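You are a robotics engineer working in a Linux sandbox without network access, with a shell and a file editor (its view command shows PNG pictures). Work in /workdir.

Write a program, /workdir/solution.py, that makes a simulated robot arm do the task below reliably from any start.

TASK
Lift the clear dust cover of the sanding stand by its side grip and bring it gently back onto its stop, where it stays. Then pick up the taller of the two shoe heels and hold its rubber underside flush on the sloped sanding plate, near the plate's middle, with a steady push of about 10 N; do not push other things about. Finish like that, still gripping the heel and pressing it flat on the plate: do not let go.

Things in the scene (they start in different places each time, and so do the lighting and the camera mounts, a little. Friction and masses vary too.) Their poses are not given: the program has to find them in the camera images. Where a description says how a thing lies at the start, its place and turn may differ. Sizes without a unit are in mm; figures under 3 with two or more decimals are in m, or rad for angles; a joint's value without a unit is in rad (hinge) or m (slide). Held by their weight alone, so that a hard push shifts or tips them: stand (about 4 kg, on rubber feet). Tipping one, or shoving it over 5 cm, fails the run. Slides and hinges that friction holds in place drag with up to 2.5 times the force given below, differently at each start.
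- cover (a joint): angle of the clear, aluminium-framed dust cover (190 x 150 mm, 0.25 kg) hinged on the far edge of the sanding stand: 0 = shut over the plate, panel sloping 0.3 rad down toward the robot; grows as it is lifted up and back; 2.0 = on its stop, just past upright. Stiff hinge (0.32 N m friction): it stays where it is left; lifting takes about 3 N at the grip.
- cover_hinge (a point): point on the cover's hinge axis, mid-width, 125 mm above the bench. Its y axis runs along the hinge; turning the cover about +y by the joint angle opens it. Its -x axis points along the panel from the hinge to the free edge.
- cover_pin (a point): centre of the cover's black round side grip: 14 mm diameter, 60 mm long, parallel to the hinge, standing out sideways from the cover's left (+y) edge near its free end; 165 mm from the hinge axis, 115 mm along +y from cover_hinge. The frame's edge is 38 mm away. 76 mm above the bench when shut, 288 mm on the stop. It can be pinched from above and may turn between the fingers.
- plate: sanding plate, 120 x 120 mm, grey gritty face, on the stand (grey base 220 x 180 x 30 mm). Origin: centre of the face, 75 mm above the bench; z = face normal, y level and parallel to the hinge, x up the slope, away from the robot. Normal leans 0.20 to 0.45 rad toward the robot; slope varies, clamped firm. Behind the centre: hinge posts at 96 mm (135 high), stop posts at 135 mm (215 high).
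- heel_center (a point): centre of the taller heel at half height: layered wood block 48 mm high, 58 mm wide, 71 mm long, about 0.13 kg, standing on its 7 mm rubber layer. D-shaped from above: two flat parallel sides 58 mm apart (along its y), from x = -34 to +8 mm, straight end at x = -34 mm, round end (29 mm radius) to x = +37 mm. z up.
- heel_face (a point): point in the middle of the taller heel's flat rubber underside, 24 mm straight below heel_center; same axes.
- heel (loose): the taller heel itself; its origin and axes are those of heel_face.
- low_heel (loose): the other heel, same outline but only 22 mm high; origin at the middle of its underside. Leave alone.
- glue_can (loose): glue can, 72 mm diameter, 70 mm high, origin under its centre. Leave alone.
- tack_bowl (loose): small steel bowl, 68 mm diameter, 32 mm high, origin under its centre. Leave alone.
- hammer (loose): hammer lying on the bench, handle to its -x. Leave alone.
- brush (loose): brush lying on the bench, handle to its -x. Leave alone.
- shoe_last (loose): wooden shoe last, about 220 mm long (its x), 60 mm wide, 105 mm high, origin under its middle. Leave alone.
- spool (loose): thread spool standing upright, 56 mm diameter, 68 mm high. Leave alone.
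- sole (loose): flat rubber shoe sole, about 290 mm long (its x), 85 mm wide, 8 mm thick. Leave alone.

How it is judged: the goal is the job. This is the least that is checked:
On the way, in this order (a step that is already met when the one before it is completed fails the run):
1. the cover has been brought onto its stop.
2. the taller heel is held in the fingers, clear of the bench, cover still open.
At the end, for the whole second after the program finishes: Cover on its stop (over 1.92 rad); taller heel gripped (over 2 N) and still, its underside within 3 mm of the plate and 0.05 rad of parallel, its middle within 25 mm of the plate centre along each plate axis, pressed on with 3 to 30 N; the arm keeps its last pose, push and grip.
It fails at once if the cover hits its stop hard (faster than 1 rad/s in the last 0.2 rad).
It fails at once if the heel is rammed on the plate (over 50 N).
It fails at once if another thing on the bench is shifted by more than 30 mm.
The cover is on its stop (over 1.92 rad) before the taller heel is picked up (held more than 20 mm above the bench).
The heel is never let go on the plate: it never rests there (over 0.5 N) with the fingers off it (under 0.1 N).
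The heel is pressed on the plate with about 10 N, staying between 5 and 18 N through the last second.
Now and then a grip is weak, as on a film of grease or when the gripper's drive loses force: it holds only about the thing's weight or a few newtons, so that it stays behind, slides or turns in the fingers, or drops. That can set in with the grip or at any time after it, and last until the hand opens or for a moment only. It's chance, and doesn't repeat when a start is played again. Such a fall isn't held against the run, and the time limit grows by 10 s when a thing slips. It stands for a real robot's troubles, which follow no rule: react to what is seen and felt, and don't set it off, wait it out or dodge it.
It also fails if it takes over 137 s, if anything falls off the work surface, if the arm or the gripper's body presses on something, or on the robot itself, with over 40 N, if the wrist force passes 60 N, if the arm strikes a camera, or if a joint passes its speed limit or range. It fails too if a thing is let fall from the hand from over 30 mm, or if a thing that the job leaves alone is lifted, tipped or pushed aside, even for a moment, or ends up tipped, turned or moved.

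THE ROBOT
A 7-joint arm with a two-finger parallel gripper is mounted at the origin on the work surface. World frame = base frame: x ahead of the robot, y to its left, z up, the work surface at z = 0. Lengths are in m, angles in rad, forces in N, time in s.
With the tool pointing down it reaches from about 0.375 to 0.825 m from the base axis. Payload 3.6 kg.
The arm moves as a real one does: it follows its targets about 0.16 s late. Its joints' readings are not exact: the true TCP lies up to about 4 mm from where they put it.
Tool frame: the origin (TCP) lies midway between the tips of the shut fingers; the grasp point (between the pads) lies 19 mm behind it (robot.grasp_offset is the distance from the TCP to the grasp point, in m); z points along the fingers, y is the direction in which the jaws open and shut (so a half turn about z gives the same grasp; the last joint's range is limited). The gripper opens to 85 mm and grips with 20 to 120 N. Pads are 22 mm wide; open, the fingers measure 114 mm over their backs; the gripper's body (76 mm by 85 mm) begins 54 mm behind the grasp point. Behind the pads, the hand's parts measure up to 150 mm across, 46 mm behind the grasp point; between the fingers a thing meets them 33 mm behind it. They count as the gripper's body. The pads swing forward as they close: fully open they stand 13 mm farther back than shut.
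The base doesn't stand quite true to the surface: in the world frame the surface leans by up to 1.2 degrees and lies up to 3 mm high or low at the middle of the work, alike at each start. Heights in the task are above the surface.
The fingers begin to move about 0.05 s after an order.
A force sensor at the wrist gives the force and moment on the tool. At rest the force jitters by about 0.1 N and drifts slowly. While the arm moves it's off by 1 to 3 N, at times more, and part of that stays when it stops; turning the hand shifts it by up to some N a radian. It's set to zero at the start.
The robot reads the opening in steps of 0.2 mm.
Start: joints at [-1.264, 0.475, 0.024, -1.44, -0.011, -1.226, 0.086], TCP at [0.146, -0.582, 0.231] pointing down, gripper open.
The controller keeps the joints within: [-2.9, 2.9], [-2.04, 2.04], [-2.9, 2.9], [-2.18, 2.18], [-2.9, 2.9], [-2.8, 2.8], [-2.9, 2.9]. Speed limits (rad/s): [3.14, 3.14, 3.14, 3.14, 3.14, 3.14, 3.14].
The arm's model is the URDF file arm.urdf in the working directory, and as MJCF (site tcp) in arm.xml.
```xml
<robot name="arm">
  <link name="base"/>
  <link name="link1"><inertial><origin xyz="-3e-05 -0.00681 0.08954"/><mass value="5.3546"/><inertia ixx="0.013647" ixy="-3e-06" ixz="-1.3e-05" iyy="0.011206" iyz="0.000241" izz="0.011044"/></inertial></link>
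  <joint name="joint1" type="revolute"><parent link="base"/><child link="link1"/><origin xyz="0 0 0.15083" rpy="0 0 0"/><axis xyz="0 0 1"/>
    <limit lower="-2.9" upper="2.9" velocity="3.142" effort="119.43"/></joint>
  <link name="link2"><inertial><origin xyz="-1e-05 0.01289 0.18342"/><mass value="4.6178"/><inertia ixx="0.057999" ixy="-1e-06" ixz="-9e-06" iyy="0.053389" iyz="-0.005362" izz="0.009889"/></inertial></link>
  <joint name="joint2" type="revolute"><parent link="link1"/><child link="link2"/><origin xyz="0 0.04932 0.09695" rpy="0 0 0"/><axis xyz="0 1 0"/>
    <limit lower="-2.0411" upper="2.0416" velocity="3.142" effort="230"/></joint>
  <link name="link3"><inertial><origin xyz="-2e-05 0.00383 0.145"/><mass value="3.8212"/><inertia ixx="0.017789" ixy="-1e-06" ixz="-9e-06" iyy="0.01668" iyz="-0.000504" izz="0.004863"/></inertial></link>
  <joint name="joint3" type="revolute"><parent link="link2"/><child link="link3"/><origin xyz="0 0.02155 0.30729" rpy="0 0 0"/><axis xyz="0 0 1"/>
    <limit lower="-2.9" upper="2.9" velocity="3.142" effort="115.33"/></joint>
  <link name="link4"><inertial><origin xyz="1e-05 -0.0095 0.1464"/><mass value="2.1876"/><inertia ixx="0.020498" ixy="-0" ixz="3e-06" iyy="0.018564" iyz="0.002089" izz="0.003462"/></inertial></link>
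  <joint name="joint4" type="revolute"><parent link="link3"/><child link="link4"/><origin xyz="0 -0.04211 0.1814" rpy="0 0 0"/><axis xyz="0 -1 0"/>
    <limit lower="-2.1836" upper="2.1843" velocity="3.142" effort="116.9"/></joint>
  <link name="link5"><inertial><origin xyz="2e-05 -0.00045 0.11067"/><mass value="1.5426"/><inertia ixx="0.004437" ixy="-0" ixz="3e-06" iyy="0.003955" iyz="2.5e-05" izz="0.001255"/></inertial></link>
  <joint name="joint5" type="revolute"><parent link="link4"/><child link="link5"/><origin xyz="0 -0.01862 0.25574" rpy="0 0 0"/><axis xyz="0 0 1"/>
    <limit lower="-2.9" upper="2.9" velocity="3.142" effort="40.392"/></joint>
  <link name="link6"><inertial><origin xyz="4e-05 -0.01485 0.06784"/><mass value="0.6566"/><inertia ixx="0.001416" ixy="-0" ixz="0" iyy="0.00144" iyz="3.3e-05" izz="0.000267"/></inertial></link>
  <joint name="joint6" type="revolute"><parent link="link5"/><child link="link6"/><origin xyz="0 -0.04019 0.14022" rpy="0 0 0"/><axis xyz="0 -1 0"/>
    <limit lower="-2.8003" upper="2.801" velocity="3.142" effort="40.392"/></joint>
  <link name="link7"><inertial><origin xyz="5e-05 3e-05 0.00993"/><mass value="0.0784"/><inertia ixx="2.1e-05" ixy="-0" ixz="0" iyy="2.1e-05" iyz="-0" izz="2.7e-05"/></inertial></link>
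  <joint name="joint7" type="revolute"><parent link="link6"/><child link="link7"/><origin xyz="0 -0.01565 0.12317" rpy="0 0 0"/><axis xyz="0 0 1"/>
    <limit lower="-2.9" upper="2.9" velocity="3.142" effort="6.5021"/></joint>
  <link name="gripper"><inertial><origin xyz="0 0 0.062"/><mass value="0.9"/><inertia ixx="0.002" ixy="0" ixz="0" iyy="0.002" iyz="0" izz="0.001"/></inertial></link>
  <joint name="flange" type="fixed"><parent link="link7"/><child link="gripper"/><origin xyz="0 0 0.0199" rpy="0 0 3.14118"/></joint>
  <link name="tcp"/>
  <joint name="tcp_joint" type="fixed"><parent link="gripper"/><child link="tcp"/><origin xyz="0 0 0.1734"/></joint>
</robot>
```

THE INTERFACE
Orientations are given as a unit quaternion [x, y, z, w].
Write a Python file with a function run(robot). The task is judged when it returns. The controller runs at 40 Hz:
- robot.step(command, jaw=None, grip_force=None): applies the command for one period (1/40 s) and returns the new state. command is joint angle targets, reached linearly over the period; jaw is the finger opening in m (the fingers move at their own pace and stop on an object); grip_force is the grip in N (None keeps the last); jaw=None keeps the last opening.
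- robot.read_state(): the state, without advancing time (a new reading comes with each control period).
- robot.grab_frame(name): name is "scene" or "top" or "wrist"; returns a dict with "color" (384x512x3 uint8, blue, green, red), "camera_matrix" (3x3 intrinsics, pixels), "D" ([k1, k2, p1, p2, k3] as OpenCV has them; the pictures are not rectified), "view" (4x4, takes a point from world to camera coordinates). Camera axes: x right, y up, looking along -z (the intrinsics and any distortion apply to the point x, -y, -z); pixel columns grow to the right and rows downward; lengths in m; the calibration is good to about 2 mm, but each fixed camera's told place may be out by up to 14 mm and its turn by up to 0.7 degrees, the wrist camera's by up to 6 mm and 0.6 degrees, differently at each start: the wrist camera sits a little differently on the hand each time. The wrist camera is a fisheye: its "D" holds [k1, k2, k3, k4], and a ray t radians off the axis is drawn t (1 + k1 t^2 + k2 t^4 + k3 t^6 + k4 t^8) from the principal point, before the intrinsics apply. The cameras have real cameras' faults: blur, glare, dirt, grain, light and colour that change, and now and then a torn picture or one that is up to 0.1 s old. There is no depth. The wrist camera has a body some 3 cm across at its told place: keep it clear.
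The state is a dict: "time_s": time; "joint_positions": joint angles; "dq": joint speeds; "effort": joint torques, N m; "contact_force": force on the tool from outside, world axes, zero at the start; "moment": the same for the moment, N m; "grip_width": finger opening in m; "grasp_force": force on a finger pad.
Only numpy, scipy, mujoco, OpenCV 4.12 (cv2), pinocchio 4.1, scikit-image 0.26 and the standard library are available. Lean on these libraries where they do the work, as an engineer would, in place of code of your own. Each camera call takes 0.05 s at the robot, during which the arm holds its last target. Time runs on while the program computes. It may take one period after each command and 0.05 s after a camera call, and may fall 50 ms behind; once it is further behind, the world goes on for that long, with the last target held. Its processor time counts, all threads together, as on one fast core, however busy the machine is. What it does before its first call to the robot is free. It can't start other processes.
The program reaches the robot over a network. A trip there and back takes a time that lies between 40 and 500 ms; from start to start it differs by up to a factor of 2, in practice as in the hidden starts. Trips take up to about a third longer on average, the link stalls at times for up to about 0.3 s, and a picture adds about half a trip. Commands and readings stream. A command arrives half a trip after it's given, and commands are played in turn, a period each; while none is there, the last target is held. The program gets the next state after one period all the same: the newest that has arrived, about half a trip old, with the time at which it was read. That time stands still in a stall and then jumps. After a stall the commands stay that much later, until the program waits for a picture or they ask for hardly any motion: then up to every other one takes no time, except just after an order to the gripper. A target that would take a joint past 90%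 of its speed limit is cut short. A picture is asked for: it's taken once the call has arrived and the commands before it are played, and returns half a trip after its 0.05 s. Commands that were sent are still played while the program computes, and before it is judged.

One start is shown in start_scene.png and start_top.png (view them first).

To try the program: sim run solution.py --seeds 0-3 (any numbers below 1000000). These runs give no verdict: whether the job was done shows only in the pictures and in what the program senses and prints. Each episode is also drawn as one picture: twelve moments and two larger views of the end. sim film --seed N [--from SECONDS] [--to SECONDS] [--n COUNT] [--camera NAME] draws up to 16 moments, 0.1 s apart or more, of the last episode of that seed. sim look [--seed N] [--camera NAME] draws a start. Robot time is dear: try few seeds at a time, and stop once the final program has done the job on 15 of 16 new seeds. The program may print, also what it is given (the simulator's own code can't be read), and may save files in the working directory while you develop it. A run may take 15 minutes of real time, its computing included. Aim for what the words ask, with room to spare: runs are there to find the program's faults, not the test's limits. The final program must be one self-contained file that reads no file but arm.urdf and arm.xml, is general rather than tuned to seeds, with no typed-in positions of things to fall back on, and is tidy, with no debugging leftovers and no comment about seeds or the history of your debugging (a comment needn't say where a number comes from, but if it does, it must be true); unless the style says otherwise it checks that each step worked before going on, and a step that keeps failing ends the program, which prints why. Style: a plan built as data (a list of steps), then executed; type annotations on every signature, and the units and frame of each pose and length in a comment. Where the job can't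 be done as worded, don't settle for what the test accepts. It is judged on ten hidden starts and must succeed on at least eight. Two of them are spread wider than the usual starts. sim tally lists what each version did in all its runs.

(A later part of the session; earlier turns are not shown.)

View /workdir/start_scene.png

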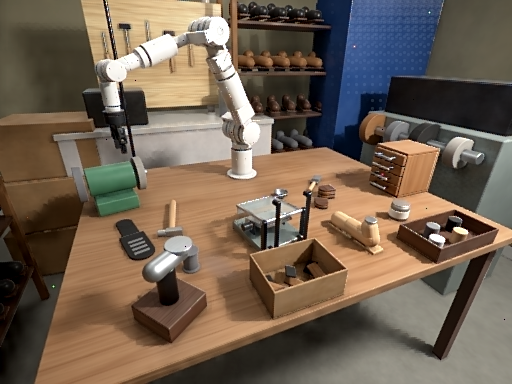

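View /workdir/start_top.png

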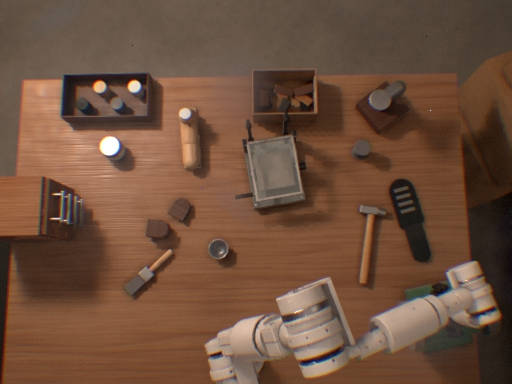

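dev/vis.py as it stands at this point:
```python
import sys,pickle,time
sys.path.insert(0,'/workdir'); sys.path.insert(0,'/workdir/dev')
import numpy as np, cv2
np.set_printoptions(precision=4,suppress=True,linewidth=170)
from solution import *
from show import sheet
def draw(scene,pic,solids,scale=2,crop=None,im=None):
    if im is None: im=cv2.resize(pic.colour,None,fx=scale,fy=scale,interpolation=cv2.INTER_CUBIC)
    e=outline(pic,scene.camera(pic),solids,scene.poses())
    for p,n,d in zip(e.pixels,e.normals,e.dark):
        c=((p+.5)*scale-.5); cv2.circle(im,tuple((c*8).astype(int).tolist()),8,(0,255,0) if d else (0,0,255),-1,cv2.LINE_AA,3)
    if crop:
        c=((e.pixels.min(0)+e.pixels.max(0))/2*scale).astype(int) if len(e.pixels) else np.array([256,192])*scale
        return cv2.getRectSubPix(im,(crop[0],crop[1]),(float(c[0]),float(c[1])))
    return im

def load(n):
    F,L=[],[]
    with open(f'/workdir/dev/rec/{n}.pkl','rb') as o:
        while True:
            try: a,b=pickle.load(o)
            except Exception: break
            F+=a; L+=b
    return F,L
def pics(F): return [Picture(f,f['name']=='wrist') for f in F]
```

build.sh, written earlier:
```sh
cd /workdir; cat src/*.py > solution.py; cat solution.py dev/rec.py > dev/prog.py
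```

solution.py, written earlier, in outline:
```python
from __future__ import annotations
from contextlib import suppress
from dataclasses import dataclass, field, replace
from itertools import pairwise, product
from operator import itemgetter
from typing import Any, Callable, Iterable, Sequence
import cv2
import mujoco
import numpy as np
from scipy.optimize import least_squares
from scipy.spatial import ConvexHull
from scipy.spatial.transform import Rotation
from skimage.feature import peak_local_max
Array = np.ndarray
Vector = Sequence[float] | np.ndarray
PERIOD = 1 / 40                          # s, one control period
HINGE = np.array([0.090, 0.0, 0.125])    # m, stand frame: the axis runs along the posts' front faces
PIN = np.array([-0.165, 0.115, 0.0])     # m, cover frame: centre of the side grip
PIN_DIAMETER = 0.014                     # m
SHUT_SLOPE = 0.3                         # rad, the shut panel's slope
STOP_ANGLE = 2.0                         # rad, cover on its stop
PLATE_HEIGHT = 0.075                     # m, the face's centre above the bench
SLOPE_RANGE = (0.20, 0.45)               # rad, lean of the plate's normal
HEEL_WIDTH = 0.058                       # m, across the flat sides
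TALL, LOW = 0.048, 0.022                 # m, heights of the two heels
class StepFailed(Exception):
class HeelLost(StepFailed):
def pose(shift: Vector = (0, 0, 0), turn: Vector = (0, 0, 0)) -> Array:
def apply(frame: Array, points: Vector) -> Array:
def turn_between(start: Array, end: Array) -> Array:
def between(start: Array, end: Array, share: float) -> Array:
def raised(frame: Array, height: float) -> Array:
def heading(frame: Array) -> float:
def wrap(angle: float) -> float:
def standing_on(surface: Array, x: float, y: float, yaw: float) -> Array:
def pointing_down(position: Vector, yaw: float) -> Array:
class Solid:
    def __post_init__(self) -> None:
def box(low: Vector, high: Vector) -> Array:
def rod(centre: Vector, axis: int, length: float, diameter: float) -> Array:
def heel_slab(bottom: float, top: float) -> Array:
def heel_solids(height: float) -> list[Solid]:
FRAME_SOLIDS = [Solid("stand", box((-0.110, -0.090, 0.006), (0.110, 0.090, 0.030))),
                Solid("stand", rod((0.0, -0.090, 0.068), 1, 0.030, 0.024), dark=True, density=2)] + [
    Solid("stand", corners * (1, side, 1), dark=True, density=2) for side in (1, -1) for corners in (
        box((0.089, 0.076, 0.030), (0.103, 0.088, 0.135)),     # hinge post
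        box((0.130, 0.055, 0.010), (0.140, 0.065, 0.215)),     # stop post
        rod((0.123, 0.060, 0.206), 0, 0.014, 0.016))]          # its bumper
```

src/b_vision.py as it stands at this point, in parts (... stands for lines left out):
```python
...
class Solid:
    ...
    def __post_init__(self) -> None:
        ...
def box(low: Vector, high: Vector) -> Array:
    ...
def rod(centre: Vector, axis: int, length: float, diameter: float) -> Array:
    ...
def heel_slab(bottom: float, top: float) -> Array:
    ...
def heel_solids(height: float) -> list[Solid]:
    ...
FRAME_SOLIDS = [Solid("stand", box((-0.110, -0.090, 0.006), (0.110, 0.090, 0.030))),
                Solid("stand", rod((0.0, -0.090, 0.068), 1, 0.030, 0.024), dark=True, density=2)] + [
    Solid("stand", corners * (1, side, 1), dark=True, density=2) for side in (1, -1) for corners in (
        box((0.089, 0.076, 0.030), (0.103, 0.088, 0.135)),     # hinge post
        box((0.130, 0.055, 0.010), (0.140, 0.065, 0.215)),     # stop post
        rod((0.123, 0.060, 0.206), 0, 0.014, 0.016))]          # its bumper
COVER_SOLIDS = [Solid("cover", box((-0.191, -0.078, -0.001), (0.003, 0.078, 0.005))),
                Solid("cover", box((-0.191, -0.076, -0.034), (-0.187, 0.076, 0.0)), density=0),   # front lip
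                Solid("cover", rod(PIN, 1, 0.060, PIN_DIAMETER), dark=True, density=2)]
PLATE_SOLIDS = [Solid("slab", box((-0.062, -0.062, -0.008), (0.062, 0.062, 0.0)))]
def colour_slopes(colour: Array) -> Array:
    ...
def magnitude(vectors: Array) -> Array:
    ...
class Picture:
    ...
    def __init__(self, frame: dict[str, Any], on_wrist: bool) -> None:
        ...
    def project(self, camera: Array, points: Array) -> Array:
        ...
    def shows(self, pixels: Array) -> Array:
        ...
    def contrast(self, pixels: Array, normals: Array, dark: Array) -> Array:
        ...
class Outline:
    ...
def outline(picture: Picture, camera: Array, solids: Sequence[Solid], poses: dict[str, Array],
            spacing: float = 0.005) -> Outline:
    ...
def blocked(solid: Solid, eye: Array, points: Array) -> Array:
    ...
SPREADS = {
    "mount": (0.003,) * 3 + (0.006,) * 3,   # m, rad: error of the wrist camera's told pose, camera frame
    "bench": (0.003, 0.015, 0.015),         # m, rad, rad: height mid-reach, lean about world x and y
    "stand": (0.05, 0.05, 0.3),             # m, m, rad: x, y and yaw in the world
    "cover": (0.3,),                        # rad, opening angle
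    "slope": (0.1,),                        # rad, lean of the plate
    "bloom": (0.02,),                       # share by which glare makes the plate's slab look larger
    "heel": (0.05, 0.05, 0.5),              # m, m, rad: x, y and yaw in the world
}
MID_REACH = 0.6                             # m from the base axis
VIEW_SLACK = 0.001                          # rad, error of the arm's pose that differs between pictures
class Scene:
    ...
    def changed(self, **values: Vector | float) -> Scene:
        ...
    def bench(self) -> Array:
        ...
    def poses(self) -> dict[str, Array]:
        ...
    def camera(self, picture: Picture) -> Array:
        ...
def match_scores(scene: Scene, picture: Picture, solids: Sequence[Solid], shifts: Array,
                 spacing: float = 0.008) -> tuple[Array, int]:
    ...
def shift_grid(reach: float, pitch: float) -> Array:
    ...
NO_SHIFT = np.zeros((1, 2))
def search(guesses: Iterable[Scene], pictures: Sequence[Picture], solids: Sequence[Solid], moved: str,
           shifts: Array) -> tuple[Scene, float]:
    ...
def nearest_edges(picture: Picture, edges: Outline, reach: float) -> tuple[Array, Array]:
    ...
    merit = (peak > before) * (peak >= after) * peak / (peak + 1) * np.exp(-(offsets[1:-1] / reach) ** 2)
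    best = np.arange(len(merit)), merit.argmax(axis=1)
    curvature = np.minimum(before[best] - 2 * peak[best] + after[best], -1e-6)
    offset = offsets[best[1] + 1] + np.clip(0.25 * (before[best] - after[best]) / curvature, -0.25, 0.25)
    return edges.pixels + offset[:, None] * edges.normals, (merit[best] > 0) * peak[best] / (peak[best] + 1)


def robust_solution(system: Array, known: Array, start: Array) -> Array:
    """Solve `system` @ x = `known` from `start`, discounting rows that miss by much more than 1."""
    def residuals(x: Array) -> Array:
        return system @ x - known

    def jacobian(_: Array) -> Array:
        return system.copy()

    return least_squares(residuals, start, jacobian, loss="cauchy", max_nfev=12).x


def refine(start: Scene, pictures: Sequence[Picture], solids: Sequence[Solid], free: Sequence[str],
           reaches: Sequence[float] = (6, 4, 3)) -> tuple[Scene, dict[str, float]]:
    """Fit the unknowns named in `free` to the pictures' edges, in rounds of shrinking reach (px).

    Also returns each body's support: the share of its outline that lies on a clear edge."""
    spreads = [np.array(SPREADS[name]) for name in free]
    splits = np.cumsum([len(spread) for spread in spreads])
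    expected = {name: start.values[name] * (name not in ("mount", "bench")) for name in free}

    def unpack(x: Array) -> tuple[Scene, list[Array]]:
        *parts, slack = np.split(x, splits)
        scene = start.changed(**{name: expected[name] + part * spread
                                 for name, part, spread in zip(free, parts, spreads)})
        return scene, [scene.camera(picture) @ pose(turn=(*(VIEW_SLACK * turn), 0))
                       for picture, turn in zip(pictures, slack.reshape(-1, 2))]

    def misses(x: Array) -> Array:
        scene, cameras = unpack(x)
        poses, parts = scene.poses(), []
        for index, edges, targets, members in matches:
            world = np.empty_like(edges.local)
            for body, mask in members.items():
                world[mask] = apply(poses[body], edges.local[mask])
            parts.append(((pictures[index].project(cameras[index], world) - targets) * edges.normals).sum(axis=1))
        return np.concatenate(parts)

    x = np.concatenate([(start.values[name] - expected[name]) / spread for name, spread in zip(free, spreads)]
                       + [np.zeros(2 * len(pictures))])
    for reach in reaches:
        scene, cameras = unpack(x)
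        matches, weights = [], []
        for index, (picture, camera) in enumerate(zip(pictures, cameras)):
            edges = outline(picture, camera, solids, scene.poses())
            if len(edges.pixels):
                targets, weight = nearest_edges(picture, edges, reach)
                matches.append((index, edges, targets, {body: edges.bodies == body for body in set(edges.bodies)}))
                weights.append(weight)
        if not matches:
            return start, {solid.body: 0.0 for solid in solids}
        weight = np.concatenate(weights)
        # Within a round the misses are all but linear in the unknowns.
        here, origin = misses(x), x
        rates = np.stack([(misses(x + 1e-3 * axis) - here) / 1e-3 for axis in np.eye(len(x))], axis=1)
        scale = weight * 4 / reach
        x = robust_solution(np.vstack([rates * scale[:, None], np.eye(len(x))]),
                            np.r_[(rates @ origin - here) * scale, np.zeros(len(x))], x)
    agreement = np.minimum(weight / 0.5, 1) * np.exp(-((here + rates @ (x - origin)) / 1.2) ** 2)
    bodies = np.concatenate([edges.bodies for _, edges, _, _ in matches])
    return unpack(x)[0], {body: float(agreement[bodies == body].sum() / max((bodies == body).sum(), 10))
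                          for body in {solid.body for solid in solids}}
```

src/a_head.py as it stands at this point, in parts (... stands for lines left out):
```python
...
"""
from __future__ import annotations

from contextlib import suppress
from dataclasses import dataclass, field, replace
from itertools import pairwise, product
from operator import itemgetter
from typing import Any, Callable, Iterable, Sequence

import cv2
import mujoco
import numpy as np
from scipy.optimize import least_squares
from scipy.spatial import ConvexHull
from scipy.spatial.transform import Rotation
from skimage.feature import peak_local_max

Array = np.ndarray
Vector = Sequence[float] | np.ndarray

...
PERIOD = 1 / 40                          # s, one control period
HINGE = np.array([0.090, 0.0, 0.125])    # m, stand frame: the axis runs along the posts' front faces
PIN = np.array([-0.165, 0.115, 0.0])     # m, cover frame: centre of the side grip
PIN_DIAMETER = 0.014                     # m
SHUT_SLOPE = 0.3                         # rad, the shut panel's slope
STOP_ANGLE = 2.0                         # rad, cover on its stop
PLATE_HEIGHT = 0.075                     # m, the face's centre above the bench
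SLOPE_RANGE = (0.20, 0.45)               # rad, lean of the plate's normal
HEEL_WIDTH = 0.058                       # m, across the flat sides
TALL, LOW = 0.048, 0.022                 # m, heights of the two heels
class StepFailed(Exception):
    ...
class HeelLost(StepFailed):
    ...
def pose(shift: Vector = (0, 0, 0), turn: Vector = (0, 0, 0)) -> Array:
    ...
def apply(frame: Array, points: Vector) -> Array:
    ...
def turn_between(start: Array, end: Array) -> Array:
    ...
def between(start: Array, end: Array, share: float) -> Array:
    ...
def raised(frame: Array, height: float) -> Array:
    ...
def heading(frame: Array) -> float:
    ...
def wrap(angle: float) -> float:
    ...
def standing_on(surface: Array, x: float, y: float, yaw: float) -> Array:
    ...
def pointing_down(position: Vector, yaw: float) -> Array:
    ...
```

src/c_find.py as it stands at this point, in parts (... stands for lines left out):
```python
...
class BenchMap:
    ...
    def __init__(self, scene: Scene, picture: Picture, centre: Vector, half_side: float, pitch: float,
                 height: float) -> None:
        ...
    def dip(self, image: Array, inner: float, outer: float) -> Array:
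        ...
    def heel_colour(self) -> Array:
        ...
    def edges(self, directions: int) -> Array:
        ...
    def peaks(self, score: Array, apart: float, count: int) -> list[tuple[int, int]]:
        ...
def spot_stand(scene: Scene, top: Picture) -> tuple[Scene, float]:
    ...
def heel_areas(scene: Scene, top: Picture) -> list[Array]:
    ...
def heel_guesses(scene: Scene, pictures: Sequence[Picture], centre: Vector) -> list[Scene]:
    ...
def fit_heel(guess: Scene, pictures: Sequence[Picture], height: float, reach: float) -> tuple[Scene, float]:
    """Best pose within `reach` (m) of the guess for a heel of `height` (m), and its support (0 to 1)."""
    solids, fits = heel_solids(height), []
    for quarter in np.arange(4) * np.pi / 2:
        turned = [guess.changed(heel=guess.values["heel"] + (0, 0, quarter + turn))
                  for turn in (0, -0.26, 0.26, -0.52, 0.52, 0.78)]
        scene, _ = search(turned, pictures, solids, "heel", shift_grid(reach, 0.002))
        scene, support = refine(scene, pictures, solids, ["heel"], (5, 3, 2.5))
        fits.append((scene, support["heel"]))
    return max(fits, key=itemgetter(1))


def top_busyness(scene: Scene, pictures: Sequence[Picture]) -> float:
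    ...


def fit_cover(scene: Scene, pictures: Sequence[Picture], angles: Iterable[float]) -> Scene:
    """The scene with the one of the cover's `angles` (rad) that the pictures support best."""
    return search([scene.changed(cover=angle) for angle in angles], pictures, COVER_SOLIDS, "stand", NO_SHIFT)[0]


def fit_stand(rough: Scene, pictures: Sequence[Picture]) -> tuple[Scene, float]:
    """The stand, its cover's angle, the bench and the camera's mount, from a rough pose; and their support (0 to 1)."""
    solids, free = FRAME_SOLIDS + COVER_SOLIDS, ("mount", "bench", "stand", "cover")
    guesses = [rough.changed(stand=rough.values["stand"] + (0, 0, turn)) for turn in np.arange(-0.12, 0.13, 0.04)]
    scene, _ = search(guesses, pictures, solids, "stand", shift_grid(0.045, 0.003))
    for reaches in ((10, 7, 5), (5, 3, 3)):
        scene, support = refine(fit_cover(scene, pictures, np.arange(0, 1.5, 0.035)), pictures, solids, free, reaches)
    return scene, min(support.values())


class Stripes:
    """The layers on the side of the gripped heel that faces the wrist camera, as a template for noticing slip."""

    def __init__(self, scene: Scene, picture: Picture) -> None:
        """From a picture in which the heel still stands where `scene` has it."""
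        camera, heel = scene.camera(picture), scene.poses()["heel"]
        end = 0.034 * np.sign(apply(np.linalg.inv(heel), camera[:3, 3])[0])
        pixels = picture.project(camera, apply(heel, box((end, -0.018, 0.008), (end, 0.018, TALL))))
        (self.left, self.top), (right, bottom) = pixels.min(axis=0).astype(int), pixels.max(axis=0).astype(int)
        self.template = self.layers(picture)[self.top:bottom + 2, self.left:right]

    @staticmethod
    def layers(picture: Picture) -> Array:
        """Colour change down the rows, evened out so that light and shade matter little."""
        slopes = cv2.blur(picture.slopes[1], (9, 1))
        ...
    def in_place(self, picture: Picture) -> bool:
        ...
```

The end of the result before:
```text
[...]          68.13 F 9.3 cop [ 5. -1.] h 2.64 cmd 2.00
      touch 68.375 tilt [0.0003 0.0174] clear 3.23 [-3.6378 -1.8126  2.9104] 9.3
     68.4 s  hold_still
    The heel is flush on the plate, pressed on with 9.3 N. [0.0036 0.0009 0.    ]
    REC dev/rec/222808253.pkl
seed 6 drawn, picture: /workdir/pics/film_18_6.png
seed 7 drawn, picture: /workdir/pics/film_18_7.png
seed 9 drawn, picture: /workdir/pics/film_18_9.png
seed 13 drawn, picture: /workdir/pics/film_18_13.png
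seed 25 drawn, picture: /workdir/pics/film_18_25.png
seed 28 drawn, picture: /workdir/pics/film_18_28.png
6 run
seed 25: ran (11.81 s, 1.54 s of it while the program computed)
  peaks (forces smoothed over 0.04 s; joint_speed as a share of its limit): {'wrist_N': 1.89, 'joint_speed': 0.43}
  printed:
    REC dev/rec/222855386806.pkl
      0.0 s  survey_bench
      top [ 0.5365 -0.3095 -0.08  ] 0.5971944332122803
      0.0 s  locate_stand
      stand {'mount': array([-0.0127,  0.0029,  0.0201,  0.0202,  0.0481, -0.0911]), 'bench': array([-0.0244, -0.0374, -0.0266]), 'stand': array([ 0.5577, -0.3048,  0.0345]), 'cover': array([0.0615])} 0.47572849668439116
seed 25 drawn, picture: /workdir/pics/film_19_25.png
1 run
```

```bash
cd /workdir && sed -n 270,305p src/e_job.py; cat dev/t2.py; cat dev/show.py
```

```bash
cd /workdir && sh dev/build.sh && cat > dev/t2.py <<'E'
from vis import *
F,L=load('g25'); P=pics(F)
sc,_=spot_stand(Scene(),P[0])
print(sc.values['stand'])
ims=[draw(sc,p,FRAME_SOLIDS+COVER_SOLIDS,2) for p in P[:4]]
sheet(ims,2,1,'dev/m.png')
E
python3 dev/t2.py
```

```text
    off_course = abs(wrap(heading(poses["heel"]) - 0.7 * np.arctan2(toward[1], toward[0])))
    flips = (0.0, np.pi) if off_course < np.pi / 2 else (np.pi, 0.0)
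    for pitch, flip in product((0.0, 0.08, -0.08, 0.16, -0.16, 0.24, -0.24, 0.32), flips):
        hold = (pose(HEEL_GRASP, (0, 0, flip)) @ pose(turn=(0, pitch, 0)) @ pointing_down((0, 0, 0), 0)
                @ pose((0, 0, job.grasp_offset)))
        grasp = poses["heel"] @ hold
        way = [grasp @ HOVER, pose(0.18 * poses["heel"][:3, 2]) @ grasp, grasp]
        tools = [between(start, end, share) for start, end in pairwise(way) for share in np.linspace(0, 1, 6)]
        if clearance(job.scene, tools) < 0.01 or any(job.arm.kinematics.solve(tool) is None for tool in way):
            continue
        for spin in (flip, flip + 0.5, flip - 0.5):
            if can_press(job, hold, spin):
                job.hold, job.spin = hold, spin
                print('  hold', pitch, flip, spin - flip)
                return True
    return False


def aim_at_heel(job: Job) -> None:
    """Hover over the candidates in turn until a close picture confirms the taller heel and gives its exact pose."""
    while job.rivals:
        rival = job.rivals.pop(0)
        job.scene = rival.scene
        if not choose_hold(job):
            continue
        travel(job, job.scene.poses()["heel"] @ job.hold @ HOVER)
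        close = [job.arm.picture()]
        job.scene, tall = fit_heel(rival.scene, close, TALL, rival.doubt)
        _, low = fit_heel(job.scene, close, LOW, 0.012)
        change = job.scene.values["heel"] - rival.scene.values["heel"]
        print('  close', job.scene.values['heel'], change, round(tall, 2), round(low, 2), round(top_busyness(job.scene, close), 2))
        if tall > 0.36 and tall - low + rival.margin > 0.03 and top_busyness(job.scene, close) < 2.0:
            if abs(wrap(change[2])) < 0.2 and np.hypot(*change[:2]) < 0.015:
                return
            if rival.doubt > 0.012:
                job.rivals.insert(0, Rival(job.scene, 0.012, rival.margin))
from vis import *
F,L=load('g25'); P=pics(F); s,q=fit_stand(spot_stand(Scene(),P[0])[0],P[1:4]); print(s.values,q)
ims=[draw(s,p,FRAME_SOLIDS+COVER_SOLIDS,2,(660,600)) for p in P[1:4]]
F,L=load('f7'); P=pics(F[:14]); s,q=fit_stand(spot_stand(Scene(),P[0])[0],P[1:4]); K=Kinematics()
for i in (8,12):
    ims.append(draw(s.changed(heel=(0.3941,0.3628,0.4039)),P[i],heel_solids(TALL),3,(660,600)))
    f=F[i]
    for l in L[f['i']-9:f['i']+3:2]: print(l[1]['time_s'],(l[0]-l[1]['joint_positions'])*1e3,l[1]['dq'][:4])
    print(f['state']['time_s'],(L[f['i']-1][0]-f['state']['joint_positions'])*1e3,(np.linalg.inv(K.forward(L[f['i']-1][0]))@np.linalg.inv(f['view']))[:3,3])
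sheet(ims,3,1,'dev/m.png')
import pickle,sys,cv2,numpy as np
def sheet(ims,cols,scale,out):
    ims=[cv2.resize(i,None,fx=scale,fy=scale,interpolation=cv2.INTER_CUBIC) if scale!=1 else i for i in ims]
    while len(ims)%cols: ims.append(ims[0]*0)
    cv2.imwrite(out,np.vstack([np.hstack(ims[i:i+cols]) for i in range(0,len(ims),cols)]))
if __name__=='__main__':
    fr=pickle.load(open(sys.argv[1],'rb'))[0]
    sheet([fr[int(i)]['color'] for i in sys.argv[4].split(',')],int(sys.argv[2]),float(sys.argv[3]),'dev/m.png')
```

```text
[ 0.5365 -0.3095 -0.08  ]
```

View /workdir/dev/m.png

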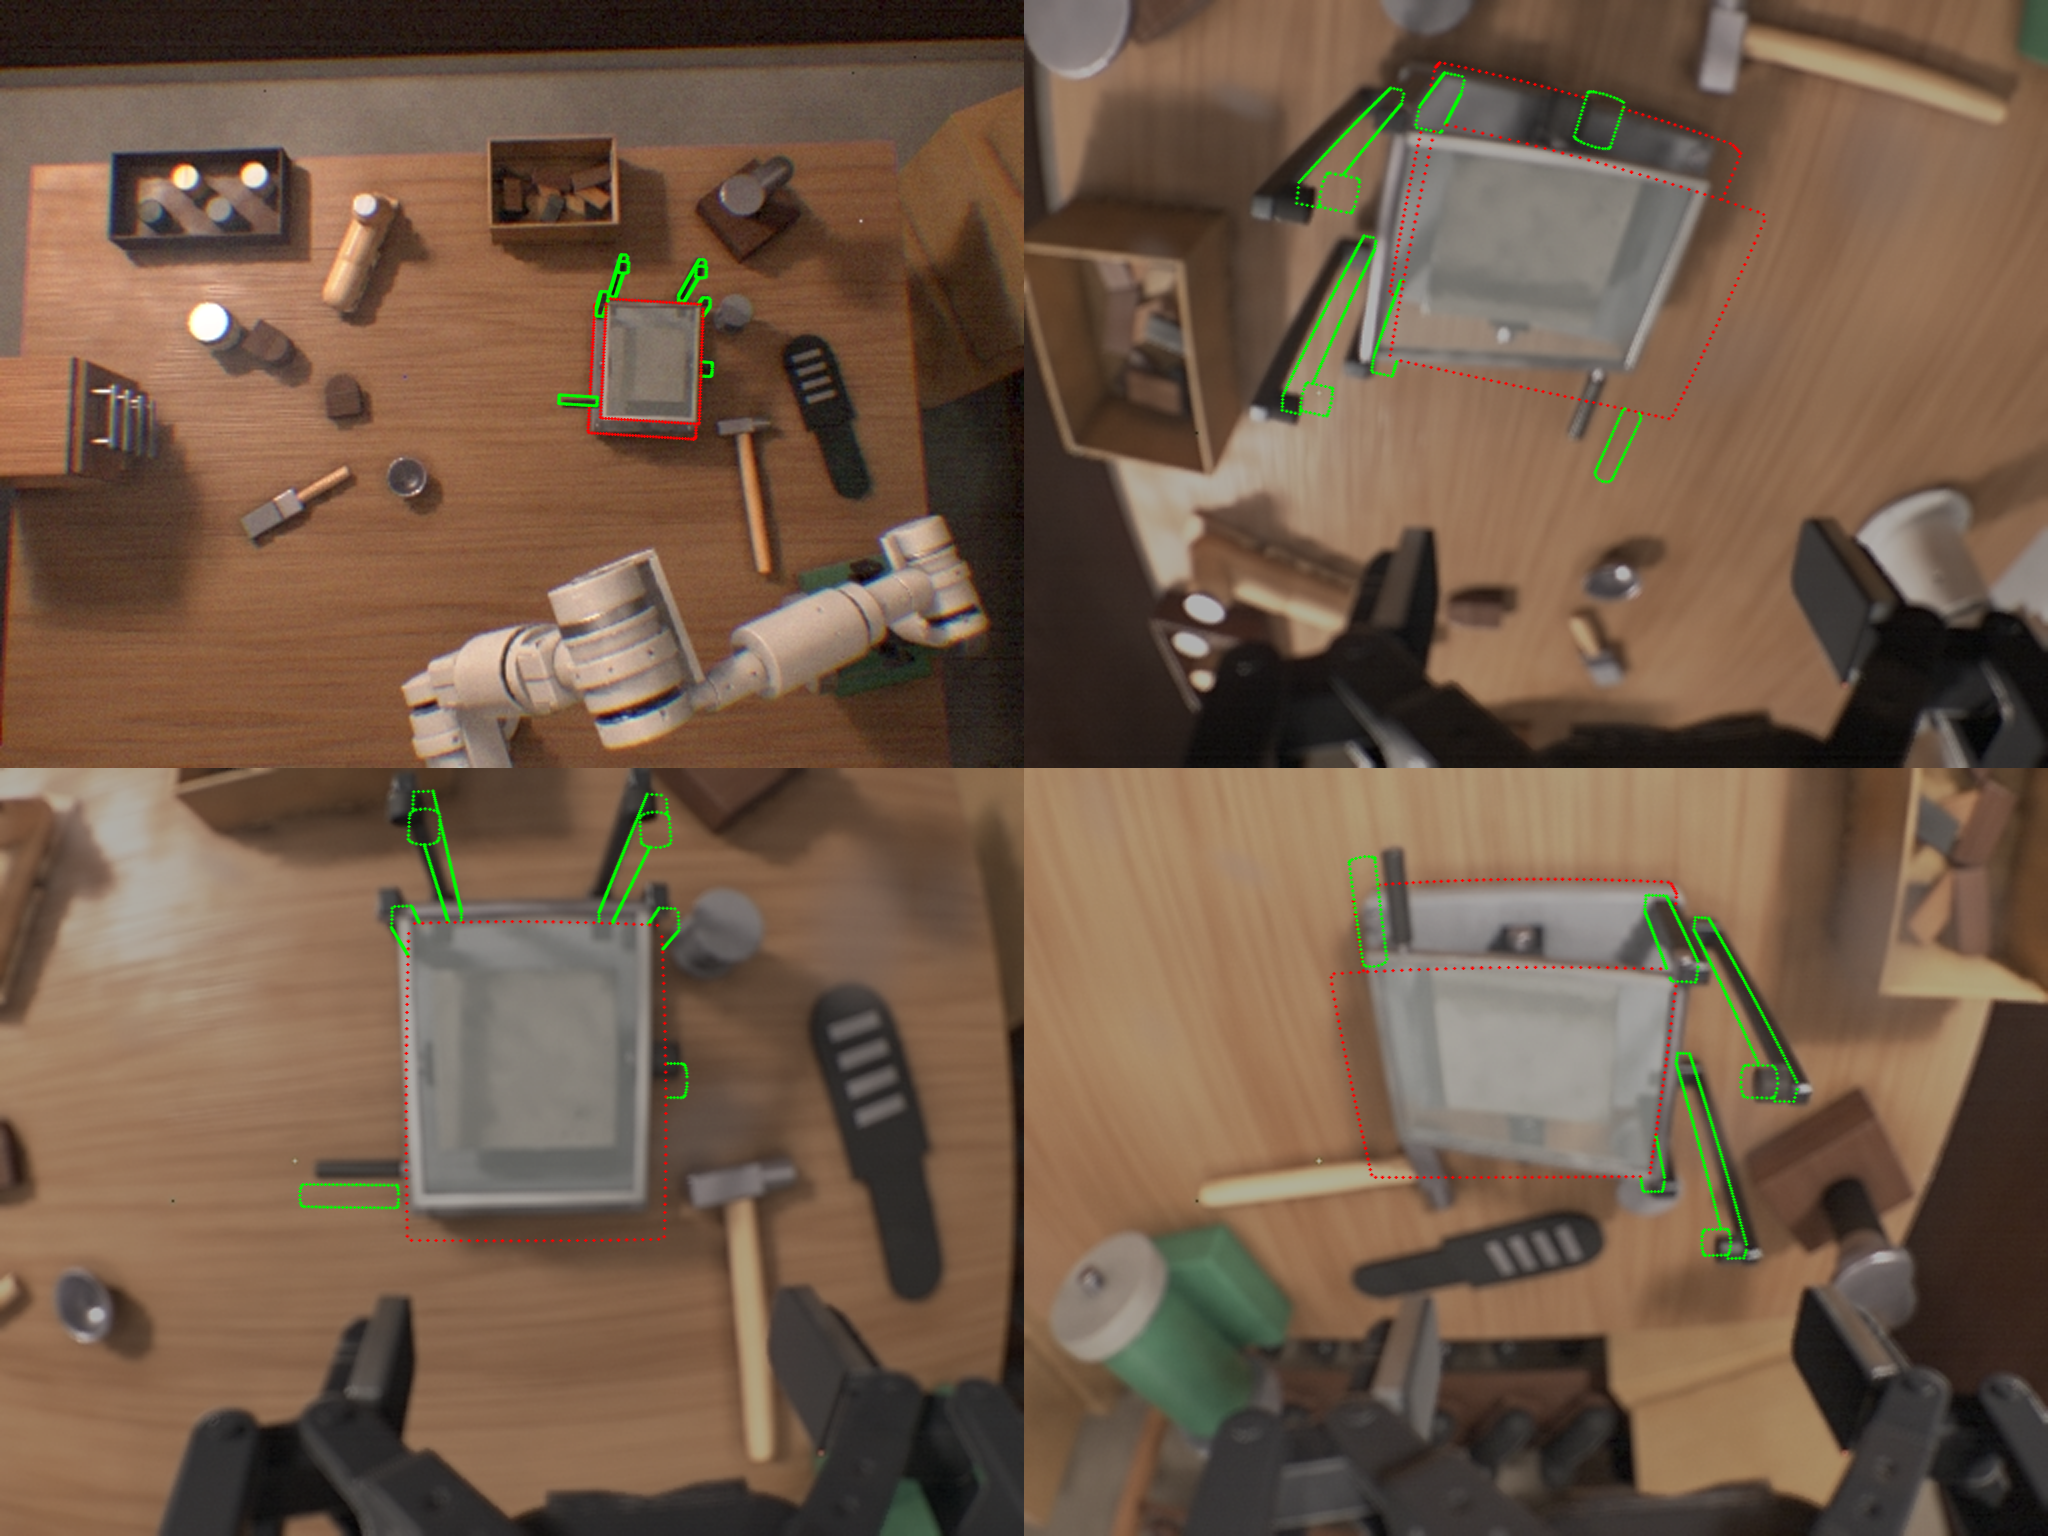

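```bash
cd /workdir && python3 - <<'E'
import re
p='src/b_vision.py'; s=open(p).read()
old=s[s.index('def robust_solution'):s.index('def refine')]
new='''def robust_solution(system: Array, known: Array, start: Array) -> Array:
    """Solve `system` @ x = `known` from `start`, discounting rows that miss by much more than 1.

    Each unknown is also drawn toward zero, with unit weight and no discount."""
    x = start
    for _ in range(12):
        weighted = system.T / (1 + (system @ x - known) ** 2)
        x = np.linalg.solve(weighted @ system + np.eye(len(x)), weighted @ known)
    return x


'''
s=s.replace(old,new)
s=s.replace('''        x = robust_solution(np.vstack([rates * scale[:, None], np.eye(len(x))]),
                            np.r_[(rates @ origin - here) * scale, np.zeros(len(x))], x)
''','''        x = robust_solution(rates * scale[:, None], (rates @ origin - here) * scale, x)
''')
open(p,'w').write(s)
E
sh dev/build.sh; cat > dev/t2.py <<'E'
from vis import *
import solution as S
def fit2(rough,pictures,covers=(0.05,0.2,0.35),turns=(-0.1,-0.05,0,0.05,0.1)):
    solids, free = FRAME_SOLIDS + COVER_SOLIDS, ("mount", "bench", "stand", "cover")
    out=[]
    for c in covers:
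        guesses=[rough.changed(stand=rough.values["stand"] + (0, 0, turn),cover=c) for turn in turns]
        t=time.process_time()
        scene,sc=search(guesses,pictures,solids,"stand",shift_grid(0.04,0.004))
        t1=time.process_time()
        s0=scene
        for reaches in ((10, 7, 5), (5, 3, 3)):
            scene, support = refine(fit_cover(scene, pictures, np.arange(0, 0.8, 0.035)), pictures, solids, free, reaches)
        per=[min(refine(scene,[p],solids,['cover'],(3,))[1].values()) for p in pictures]
        print('  ',c,'%.3f'%sc,s0.values['stand'],'->',scene.values['stand'],scene.values['cover'],scene.values['mount']*1e3,scene.values['bench']*1e3,np.round(list(support.values()),2),np.round(per,2),'%.2f %.2f'%(t1-t,time.process_time()-t1))
for n in 'g25 c0 d3 d4 e3 e5 e30 f6 f7 f9 f13 f28'.split():
    F,L=load(n); P=pics(F[:4]); r=spot_stand(Scene(),P[0])[0]; print(n,r.values['stand'])
    fit2(r,P[1:4])
E
python3 dev/t2.py
```

```text
g25 [ 0.5365 -0.3095 -0.08  ]
   0.05 0.459 [ 0.5565 -0.3055 -0.08  ] -> [ 0.5582 -0.3094 -0.0682] [0.0632] [-1.1302 -2.0151  8.5331 13.9353  3.9536  7.8303] [ -5.788 -13.556 -17.657] [0.55 0.46] [0.52 0.56 0.28] 0.41 0.67
   0.2 0.456 [ 0.5565 -0.3095 -0.03  ] -> [ 0.5501 -0.3123 -0.0521] [0.0593] [ 3.5039 -2.8467 -1.2579 -3.6925  8.0081 -8.5049] [  0.6367 -14.8476  -3.8835] [0.6 0.6] [0.53 0.56 0.57] 0.39 0.63
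   0.35 0.431 [ 0.5565 -0.3055 -0.08  ] -> [ 0.5582 -0.3094 -0.0682] [0.0632] [-1.1302 -2.0151  8.5331 13.9353  3.9536  7.8303] [ -5.788 -13.556 -17.657] [0.55 0.46] [0.52 0.56 0.28] 0.36 0.61
c0 [ 0.5605 -0.1185 -0.16  ]
   0.05 0.464 [ 0.5485 -0.1145 -0.21  ] -> [ 0.5507 -0.118  -0.2021] [0.296] [-1.7905  0.009   0.1851  7.3491  7.734  -0.6095] [  1.9393 -12.215   -9.7762] [0.62 0.58] [0.58 0.54 0.55] 0.23 0.35
   0.2 0.498 [ 0.5485 -0.1145 -0.21  ] -> [ 0.5507 -0.118  -0.2021] [0.296] [-1.7905  0.009   0.1851  7.3491  7.734  -0.6095] [  1.9393 -12.215   -9.7762] [0.62 0.58] [0.58 0.54 0.55] 0.24 0.33
   0.35 0.559 [ 0.5485 -0.1145 -0.21  ] -> [ 0.5507 -0.118  -0.2021] [0.296] [-1.7905  0.009   0.1851  7.3491  7.734  -0.6095] [  1.9393 -12.215   -9.7762] [0.62 0.58] [0.58 0.54 0.55] 0.21 0.33
d3 [ 0.5305 -0.2845 -0.    ]
   0.05 0.576 [ 0.5305 -0.2805  0.05  ] -> [ 0.5294 -0.2781  0.0188] [0.1348] [ 1.1371 -0.3421  0.4609  0.3597  1.1164  3.71  ] [  2.2627 -10.0715  -5.8631] [0.67 0.59] [0.6  0.54 0.62] 0.37 0.52
   0.2 0.599 [ 0.5305 -0.2765 -0.    ] -> [ 0.5294 -0.2781  0.0189] [0.1349] [ 1.132  -0.3137  0.454   0.4193  1.141   3.6306] [  2.2561 -10.1034  -5.9287] [0.67 0.59] [0.6  0.54 0.62] 0.25 0.35
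   0.35 0.551 [ 0.5305 -0.2725 -0.    ] -> [ 0.5294 -0.2781  0.019 ] [0.1347] [ 1.1258 -0.3313  0.4758  0.3959  1.166   3.5584] [  2.2664 -10.0561  -5.9449] [0.67 0.59] [0.6  0.54 0.62] 0.24 0.34
d4 [ 0.5365 -0.1015 -0.16  ]
   0.05 0.644 [ 0.5485 -0.1015 -0.16  ] -> [ 0.55   -0.1027 -0.1836] [0.1176] [ 1.4981  4.8761 -4.9518  7.3192 -0.7351  9.4051] [  1.5678  -9.3947 -10.007 ] [0.65 0.6 ] [0.57 0.61 0.64] 0.30 0.36
   0.2 0.582 [ 0.5485 -0.1015 -0.16  ] -> [ 0.55   -0.1027 -0.1836] [0.1176] [ 1.4981  4.8761 -4.9518  7.3192 -0.7351  9.4051] [  1.5678  -9.3947 -10.007 ] [0.65 0.6 ] [0.57 0.61 0.64] 0.24 0.38
   0.35 0.561 [ 0.5485 -0.1015 -0.16  ] -> [ 0.55   -0.1027 -0.1836] [0.1176] [ 1.4981  4.8761 -4.9518  7.3192 -0.7351  9.4051] [  1.5678  -9.3947 -10.007 ] [0.65 0.6 ] [0.57 0.61 0.64] 0.24 0.35
e3 [ 0.5305 -0.2845 -0.    ]
   0.05 0.575 [ 0.5305 -0.2805  0.05  ] -> [ 0.5293 -0.278   0.0182] [0.1343] [ 1.2734 -0.2615  0.4588  0.486   0.7006  4.1304] [ 2.3791 -9.9367 -5.8374] [0.66 0.59] [0.6  0.54 0.62] 0.23 0.43
   0.2 0.601 [ 0.5305 -0.2765 -0.    ] -> [ 0.5293 -0.278   0.0182] [0.1342] [ 1.2713 -0.2324  0.4583  0.5489  0.7126  4.0862] [ 2.379  -9.9887 -5.8647] [0.66 0.59] [0.6  0.54 0.62] 0.27 0.45
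   0.35 0.552 [ 0.5305 -0.2725 -0.    ] -> [ 0.5293 -0.278   0.0181] [0.1342] [ 1.2785 -0.2631  0.454   0.4764  0.6846  4.1522] [ 2.3906 -9.9288 -5.8211] [0.66 0.59] [0.6  0.54 0.62] 0.28 0.40
e5 [ 0.5455 -0.0205 -0.08  ]
   0.05 0.588 [ 0.5495 -0.0205 -0.08  ] -> [ 0.5479 -0.0186 -0.111 ] [0.1289] [ 2.1642  2.1338 -3.6601 -5.5949 -8.053   6.7557] [-0.0657 -0.3041 -6.5981] [0.63 0.55] [0.5  0.51 0.58] 0.23 0.35
   0.2 0.554 [ 0.5495 -0.0165 -0.13  ] -> [ 0.5479 -0.0186 -0.111 ] [0.1288] [ 2.1683  2.1056 -3.67   -5.6631 -8.0613  6.7673] [-0.0411 -0.1803 -6.6457] [0.63 0.55] [0.5  0.51 0.58] 0.22 0.33
   0.35 0.510 [ 0.5495 -0.0165 -0.13  ] -> [ 0.5479 -0.0186 -0.111 ] [0.1288] [ 2.1683  2.1056 -3.67   -5.6631 -8.0613  6.7673] [-0.0411 -0.1803 -6.6457] [0.63 0.55] [0.5  0.51 0.58] 0.23 0.34
e30 [ 0.5995 -0.0775  0.08  ]
   0.05 0.403 [ 0.6115 -0.0735  0.03  ] -> [ 0.6144 -0.0749  0.0203] [0.2673] [ 3.5389 -3.668  -5.3052 -7.4623 -2.3282  5.0894] [ 1.5221 -6.0851 -4.0803] [0.66 0.52] [0.48 0.5  0.61] 0.37 0.61
   0.2 0.463 [ 0.6115 -0.0735  0.03  ] -> [ 0.6144 -0.0749  0.0203] [0.2673] [ 3.5389 -3.668  -5.3052 -7.4623 -2.3282  5.0894] [ 1.5221 -6.0851 -4.0803] [0.66 0.52] [0.48 0.5  0.61] 0.36 0.61
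   0.35 0.437 [ 0.6115 -0.0735  0.03  ] -> [ 0.6144 -0.0749  0.0203] [0.2673] [ 3.5389 -3.668  -5.3052 -7.4623 -2.3282  5.0894] [ 1.5221 -6.0851 -4.0803] [0.66 0.52] [0.48 0.5  0.61] 0.35 0.60
f6 [ 0.5435 -0.2015 -0.08  ]
   0.05 0.432 [ 0.5475 -0.1975 -0.08  ] -> [ 0.5459 -0.2009 -0.0566] [0.207] [-1.6898 -1.3243  2.3698  1.3449  4.5176 -1.3012] [  0.8024 -12.9005  -5.3222] [0.69 0.57] [0.53 0.57 0.62] 0.38 0.63
   0.2 0.469 [ 0.5435 -0.1975 -0.08  ] -> [ 0.5459 -0.2009 -0.0566] [0.207] [-1.6838 -1.3355  2.3681  1.3179  4.5031 -1.3036] [  0.7991 -12.9151  -5.3085] [0.69 0.57] [0.53 0.57 0.62] 0.37 0.61
   0.35 0.455 [ 0.5475 -0.1975 -0.08  ] -> [ 0.5459 -0.2009 -0.0566] [0.207] [-1.6898 -1.3243  2.3698  1.3449  4.5176 -1.3012] [  0.8024 -12.9005  -5.3222] [0.69 0.57] [0.53 0.57 0.62] 0.35 0.61
f7 [ 0.4795 -0.0385 -0.08  ]
   0.05 0.540 [ 0.4795 -0.0345 -0.13  ] -> [ 0.4782 -0.0373 -0.1198] [0.2723] [ 3.2895  1.0951 -0.2215  6.6537 -2.2566  2.2015] [ 0.903  -8.5487 -5.894 ] [0.7  0.61] [0.59 0.58 0.65] 0.36 0.59
   0.2 0.577 [ 0.4795 -0.0345 -0.13  ] -> [ 0.4782 -0.0373 -0.1198] [0.2723] [ 3.2895  1.0951 -0.2215  6.6537 -2.2566  2.2015] [ 0.903  -8.5487 -5.894 ] [0.7  0.61] [0.59 0.58 0.65] 0.35 0.60
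   0.35 0.591 [ 0.4795 -0.0345 -0.13  ] -> [ 0.4782 -0.0373 -0.1198] [0.2723] [ 3.2895  1.0951 -0.2215  6.6537 -2.2566  2.2015] [ 0.903  -8.5487 -5.894 ] [0.7  0.61] [0.59 0.58 0.65] 0.35 0.57
f9 [ 0.5965 -0.1485  0.08  ]
   0.05 0.518 [ 0.5845 -0.1565  0.08  ] -> [ 0.583  -0.1585  0.0964] [0.2765] [ -0.1483  -2.7298  -0.6044 -10.6625  -5.2553   3.1852] [ 2.8842 -4.1489 -2.8175] [0.67 0.59] [0.59 0.53 0.64] 0.35 0.60
   0.2 0.549 [ 0.5845 -0.1565  0.08  ] -> [ 0.583  -0.1585  0.0964] [0.2765] [ -0.1483  -2.7298  -0.6044 -10.6625  -5.2553   3.1852] [ 2.8842 -4.1489 -2.8175] [0.67 0.59] [0.59 0.53 0.64] 0.36 0.57
   0.35 0.575 [ 0.5845 -0.1565  0.08  ] -> [ 0.583  -0.1585  0.0964] [0.2765] [ -0.1483  -2.7298  -0.6044 -10.6625  -5.2553   3.1852] [ 2.8842 -4.1489 -2.8175] [0.67 0.59] [0.59 0.53 0.64] 0.36 0.58
f13 [ 0.5595 -0.1625 -0.08  ]
   0.05 0.488 [ 0.5435 -0.1705 -0.13  ] -> [ 0.5425 -0.1742 -0.1041] [0.2843] [-2.0713 -0.6563  1.6567 -4.3143 -2.8757 -4.4867] [ 2.5679 -7.7757 -6.0145] [0.71 0.62] [0.66 0.59 0.62] 0.28 0.37
   0.2 0.530 [ 0.5435 -0.1785 -0.08  ] -> [ 0.5425 -0.1742 -0.1042] [0.2843] [-2.0712 -0.6527  1.6512 -4.3149 -2.8781 -4.4789] [ 2.5738 -7.7787 -6.0122] [0.71 0.62] [0.66 0.59 0.62] 0.25 0.37
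   0.35 0.536 [ 0.5435 -0.1705 -0.13  ] -> [ 0.5425 -0.1742 -0.1041] [0.2843] [-2.0713 -0.6563  1.6567 -4.3143 -2.8757 -4.4867] [ 2.5679 -7.7757 -6.0145] [0.71 0.62] [0.66 0.59 0.62] 0.26 0.39
f28 [ 0.4655 -0.0535 -0.16  ]
   0.05 0.443 [ 0.4735 -0.0695 -0.21  ] -> [ 0.4703 -0.0702 -0.1996] [0.1122] [ 4.8417  1.0824 -1.8626 -9.904  -4.0655 -0.4647] [-0.6363 -9.0922 -9.0266] [0.74 0.6 ] [0.55 0.59 0.66] 0.29 0.50
   0.2 0.408 [ 0.4735 -0.0655 -0.21  ] -> [ 0.4703 -0.0702 -0.1995] [0.1122] [ 4.8459  1.0756 -1.8642 -9.9175 -4.0723 -0.4836] [-0.6473 -9.0913 -8.9855] [0.74 0.6 ] [0.55 0.59 0.66] 0.31 0.41
   0.35 0.369 [ 0.4735 -0.0735 -0.16  ] -> [ 0.4703 -0.0702 -0.1996] [0.1122] [ 4.8385  1.0779 -1.8646 -9.9112 -4.055  -0.4667] [-0.6465 -9.1122 -9.0184] [0.74 0.6 ] [0.55 0.59 0.66] 0.25 0.34
```

```bash
cd /workdir && python3 - <<'E'
p='src/b_vision.py'; s=open(p).read()
old=s[s.index('    agreement = np.minimum'):]
new='''    agreement = np.minimum(weight / 0.5, 1) * np.exp(-((here + rates @ (x - origin)) / 1.2) ** 2)
    bodies = np.concatenate([edges.bodies for _, edges, _, _ in matches])
    sources = np.concatenate([np.full(len(edges.bodies), index) for index, edges, _, _ in matches])
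    groups = [bodies == solid.body for solid in solids] + [sources == index for index in set(sources)]
    return unpack(x)[0], Support(float(agreement.sum() / max(len(agreement), 10)),
                                 min(float(agreement[group].sum() / max(group.sum(), 10)) for group in groups))

'''
s=s.replace(old,new)
s=s.replace('''            return start, {solid.body: 0.0 for solid in solids}''','''            return start, Support(0.0, 0.0)''')
s=s.replace('''-> tuple[Scene, dict[str, float]]:
    """Fit the unknowns named in `free` to the pictures' edges, in rounds of shrinking reach (px).

    Also returns each body's support: the share of its outline that lies on a clear edge."""''','''-> tuple[Scene, Support]:
    """Fit the unknowns named in `free` to the pictures' edges, in rounds of shrinking reach (px)."""''')
s=s.replace('''def refine(''','''class Support(NamedTuple):
    """The share (0 to 1) of a fitted outline that lies on clear edges."""
    overall: float
    weakest: float   # of the body or the picture that fits worst


def refine(''')
open(p,'w').write(s)
p='src/a_head.py'; s=open(p).read()
s=s.replace('Any, Callable, Iterable, Sequence','Any, Callable, Iterable, NamedTuple, Sequence').replace('from scipy.optimize import least_squares\n','')
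open(p,'w').write(s)
p='src/c_find.py'; s=open(p).read()
s=s.replace('support["heel"]','support.overall')
old=s[s.index('def fit_stand'):s.index('class Stripes')]
new='''def fit_stand(rough: Scene, pictures: Sequence[Picture]) -> tuple[Scene, float]:
    """The stand, its cover's angle, the bench and the camera's mount, from a rough pose; and their support (0 to 1).

    Each picture in turn gives the first guess, until one leads to a fit that all of them bear out."""
    solids, free = FRAME_SOLIDS + COVER_SOLIDS, ("mount", "bench", "stand", "cover")
    guesses = [rough.changed(stand=rough.values["stand"] + (0, 0, turn), cover=angle)
               for turn in (-0.1, -0.05, 0, 0.05, 0.1) for angle in (0.1, 0.3)]
    fits = []
    for leading in [pictures] + [[picture] for picture in pictures]:
        scene, _ = search(guesses, leading, solids, "stand", shift_grid(0.04, 0.004))
        for reaches in ((12, 8, 5), (5, 3, 3)):
            scene = fit_cover(scene, pictures, np.arange(0, 1.0, 0.035))
            scene, support = refine(scene, pictures, solids, free, reaches)
        fits.append((scene, support.weakest))
        if support.weakest > 0.46:
            break
    return max(fits, key=itemgetter(1))


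'''
s=s.replace(old,new)
open(p,'w').write(s)
E
sh dev/build.sh; cat > dev/t_stand.py <<'E'
from vis import *
import copy
from multiprocessing import Pool
def one(n):
    rng=np.random.default_rng(1)
    F,L=load(n); P=pics(F[:4]); r=spot_stand(Scene(),P[0])[0]
    ref,q=fit_stand(r,P[1:4]); out=[f'{n} {q:.2f} {ref.values["stand"]} {ref.values["cover"]}']
    pin=apply(ref.poses()['cover'],PIN); row=[]
    for k in range(8):
        Q=[copy.copy(p) for p in P[1:4]]
        u=lambda m:(lambda v:v/np.linalg.norm(v)*m)(rng.normal(size=3))
        err=pose(u(0.008),u(0.014))
        for p in Q: p.told=ref.camera(p)@err
        rr=r.changed(stand=ref.values['stand']+(*rng.uniform(-.02,.02,2),rng.uniform(-.07,.07)))
        t=time.process_time(); s,q=fit_stand(rr,Q)
        row.append('%.2f/%.0fmm/%.1fs'%(q,1e3*np.linalg.norm(apply(s.poses()['cover'],PIN)-pin),time.process_time()-t))
    return out[0]+'\n     '+' '.join(row)
if __name__=='__main__':
    with Pool(4) as p:
        for o in p.imap(one,'g25 c0 d3 d4 e5 e30 f6 f7 f9 f13 f28'.split()): print(o)
E
nproc; python3 dev/t_stand.py
```

```text
4
g25 0.55 [ 0.5501 -0.3123 -0.052 ] [0.0592]
     0.29/10mm/3.9s 0.55/1mm/1.4s 0.55/1mm/1.3s 0.30/12mm/3.8s 0.55/1mm/1.5s 0.55/1mm/0.8s 0.55/1mm/0.8s 0.55/2mm/0.8s
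c0 0.58 [ 0.5507 -0.118  -0.2023] [0.2959]
     0.26/24mm/4.0s 0.58/1mm/1.3s 0.58/1mm/1.4s 0.58/1mm/3.0s 0.58/0mm/2.2s 0.58/1mm/1.4s 0.58/0mm/1.4s 0.58/2mm/1.4s
d3 0.59 [ 0.5294 -0.2781  0.0188] [0.1348]
     0.29/11mm/4.1s 0.59/0mm/1.1s 0.59/0mm/1.0s 0.59/1mm/2.5s 0.59/0mm/1.9s 0.59/0mm/1.1s 0.59/1mm/1.2s 0.59/1mm/1.2s
d4 0.59 [ 0.55   -0.1026 -0.1837] [0.1177]
     0.31/11mm/3.7s 0.59/0mm/1.4s 0.59/1mm/1.3s 0.59/1mm/2.9s 0.59/1mm/2.2s 0.59/1mm/1.3s 0.59/1mm/1.3s 0.59/1mm/1.3s
e5 0.54 [ 0.5479 -0.0187 -0.1109] [0.1289]
     0.54/1mm/1.8s 0.54/1mm/1.1s 0.54/1mm/1.1s 0.54/1mm/2.5s 0.54/1mm/1.8s 0.54/1mm/1.2s 0.54/1mm/1.0s 0.54/1mm/1.4s
e30 0.48 [ 0.6144 -0.0748  0.0202] [0.2675]
     0.25/10mm/2.4s 0.48/1mm/0.8s 0.47/0mm/0.8s 0.48/1mm/2.2s 0.48/0mm/1.4s 0.48/1mm/0.8s 0.48/1mm/0.9s 0.48/1mm/1.2s
f6 0.54 [ 0.5459 -0.2009 -0.0566] [0.207]
     0.28/8mm/3.8s 0.54/1mm/1.3s 0.54/0mm/1.3s 0.28/6mm/3.8s 0.54/1mm/2.1s 0.54/0mm/1.3s 0.54/1mm/1.3s 0.54/1mm/1.3s
f7 0.60 [ 0.4782 -0.0373 -0.1197] [0.2723]
     0.60/0mm/1.3s 0.60/0mm/1.3s 0.60/0mm/1.2s 0.60/0mm/3.2s 0.60/0mm/2.3s 0.60/1mm/2.2s 0.60/1mm/1.3s 0.60/1mm/1.3s
f9 0.58 [ 0.583  -0.1585  0.0965] [0.2764]
     0.32/9mm/3.7s 0.58/1mm/1.2s 0.58/0mm/1.2s 0.58/3mm/1.9s 0.58/0mm/1.3s 0.58/1mm/1.7s 0.58/1mm/0.8s 0.58/1mm/0.8s
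f13 0.62 [ 0.5425 -0.1742 -0.1041] [0.2842]
     0.31/10mm/3.9s 0.63/1mm/1.3s 0.62/0mm/1.3s 0.63/2mm/3.0s 0.32/12mm/4.0s 0.62/0mm/3.3s 0.62/0mm/1.3s 0.63/2mm/1.3s
f28 0.58 [ 0.4703 -0.0702 -0.1995] [0.1122]
     0.31/8mm/2.4s 0.58/0mm/0.8s 0.58/0mm/0.8s 0.58/0mm/1.9s 0.58/0mm/1.4s 0.58/1mm/0.9s 0.58/1mm/0.9s 0.58/1mm/0.9s
```

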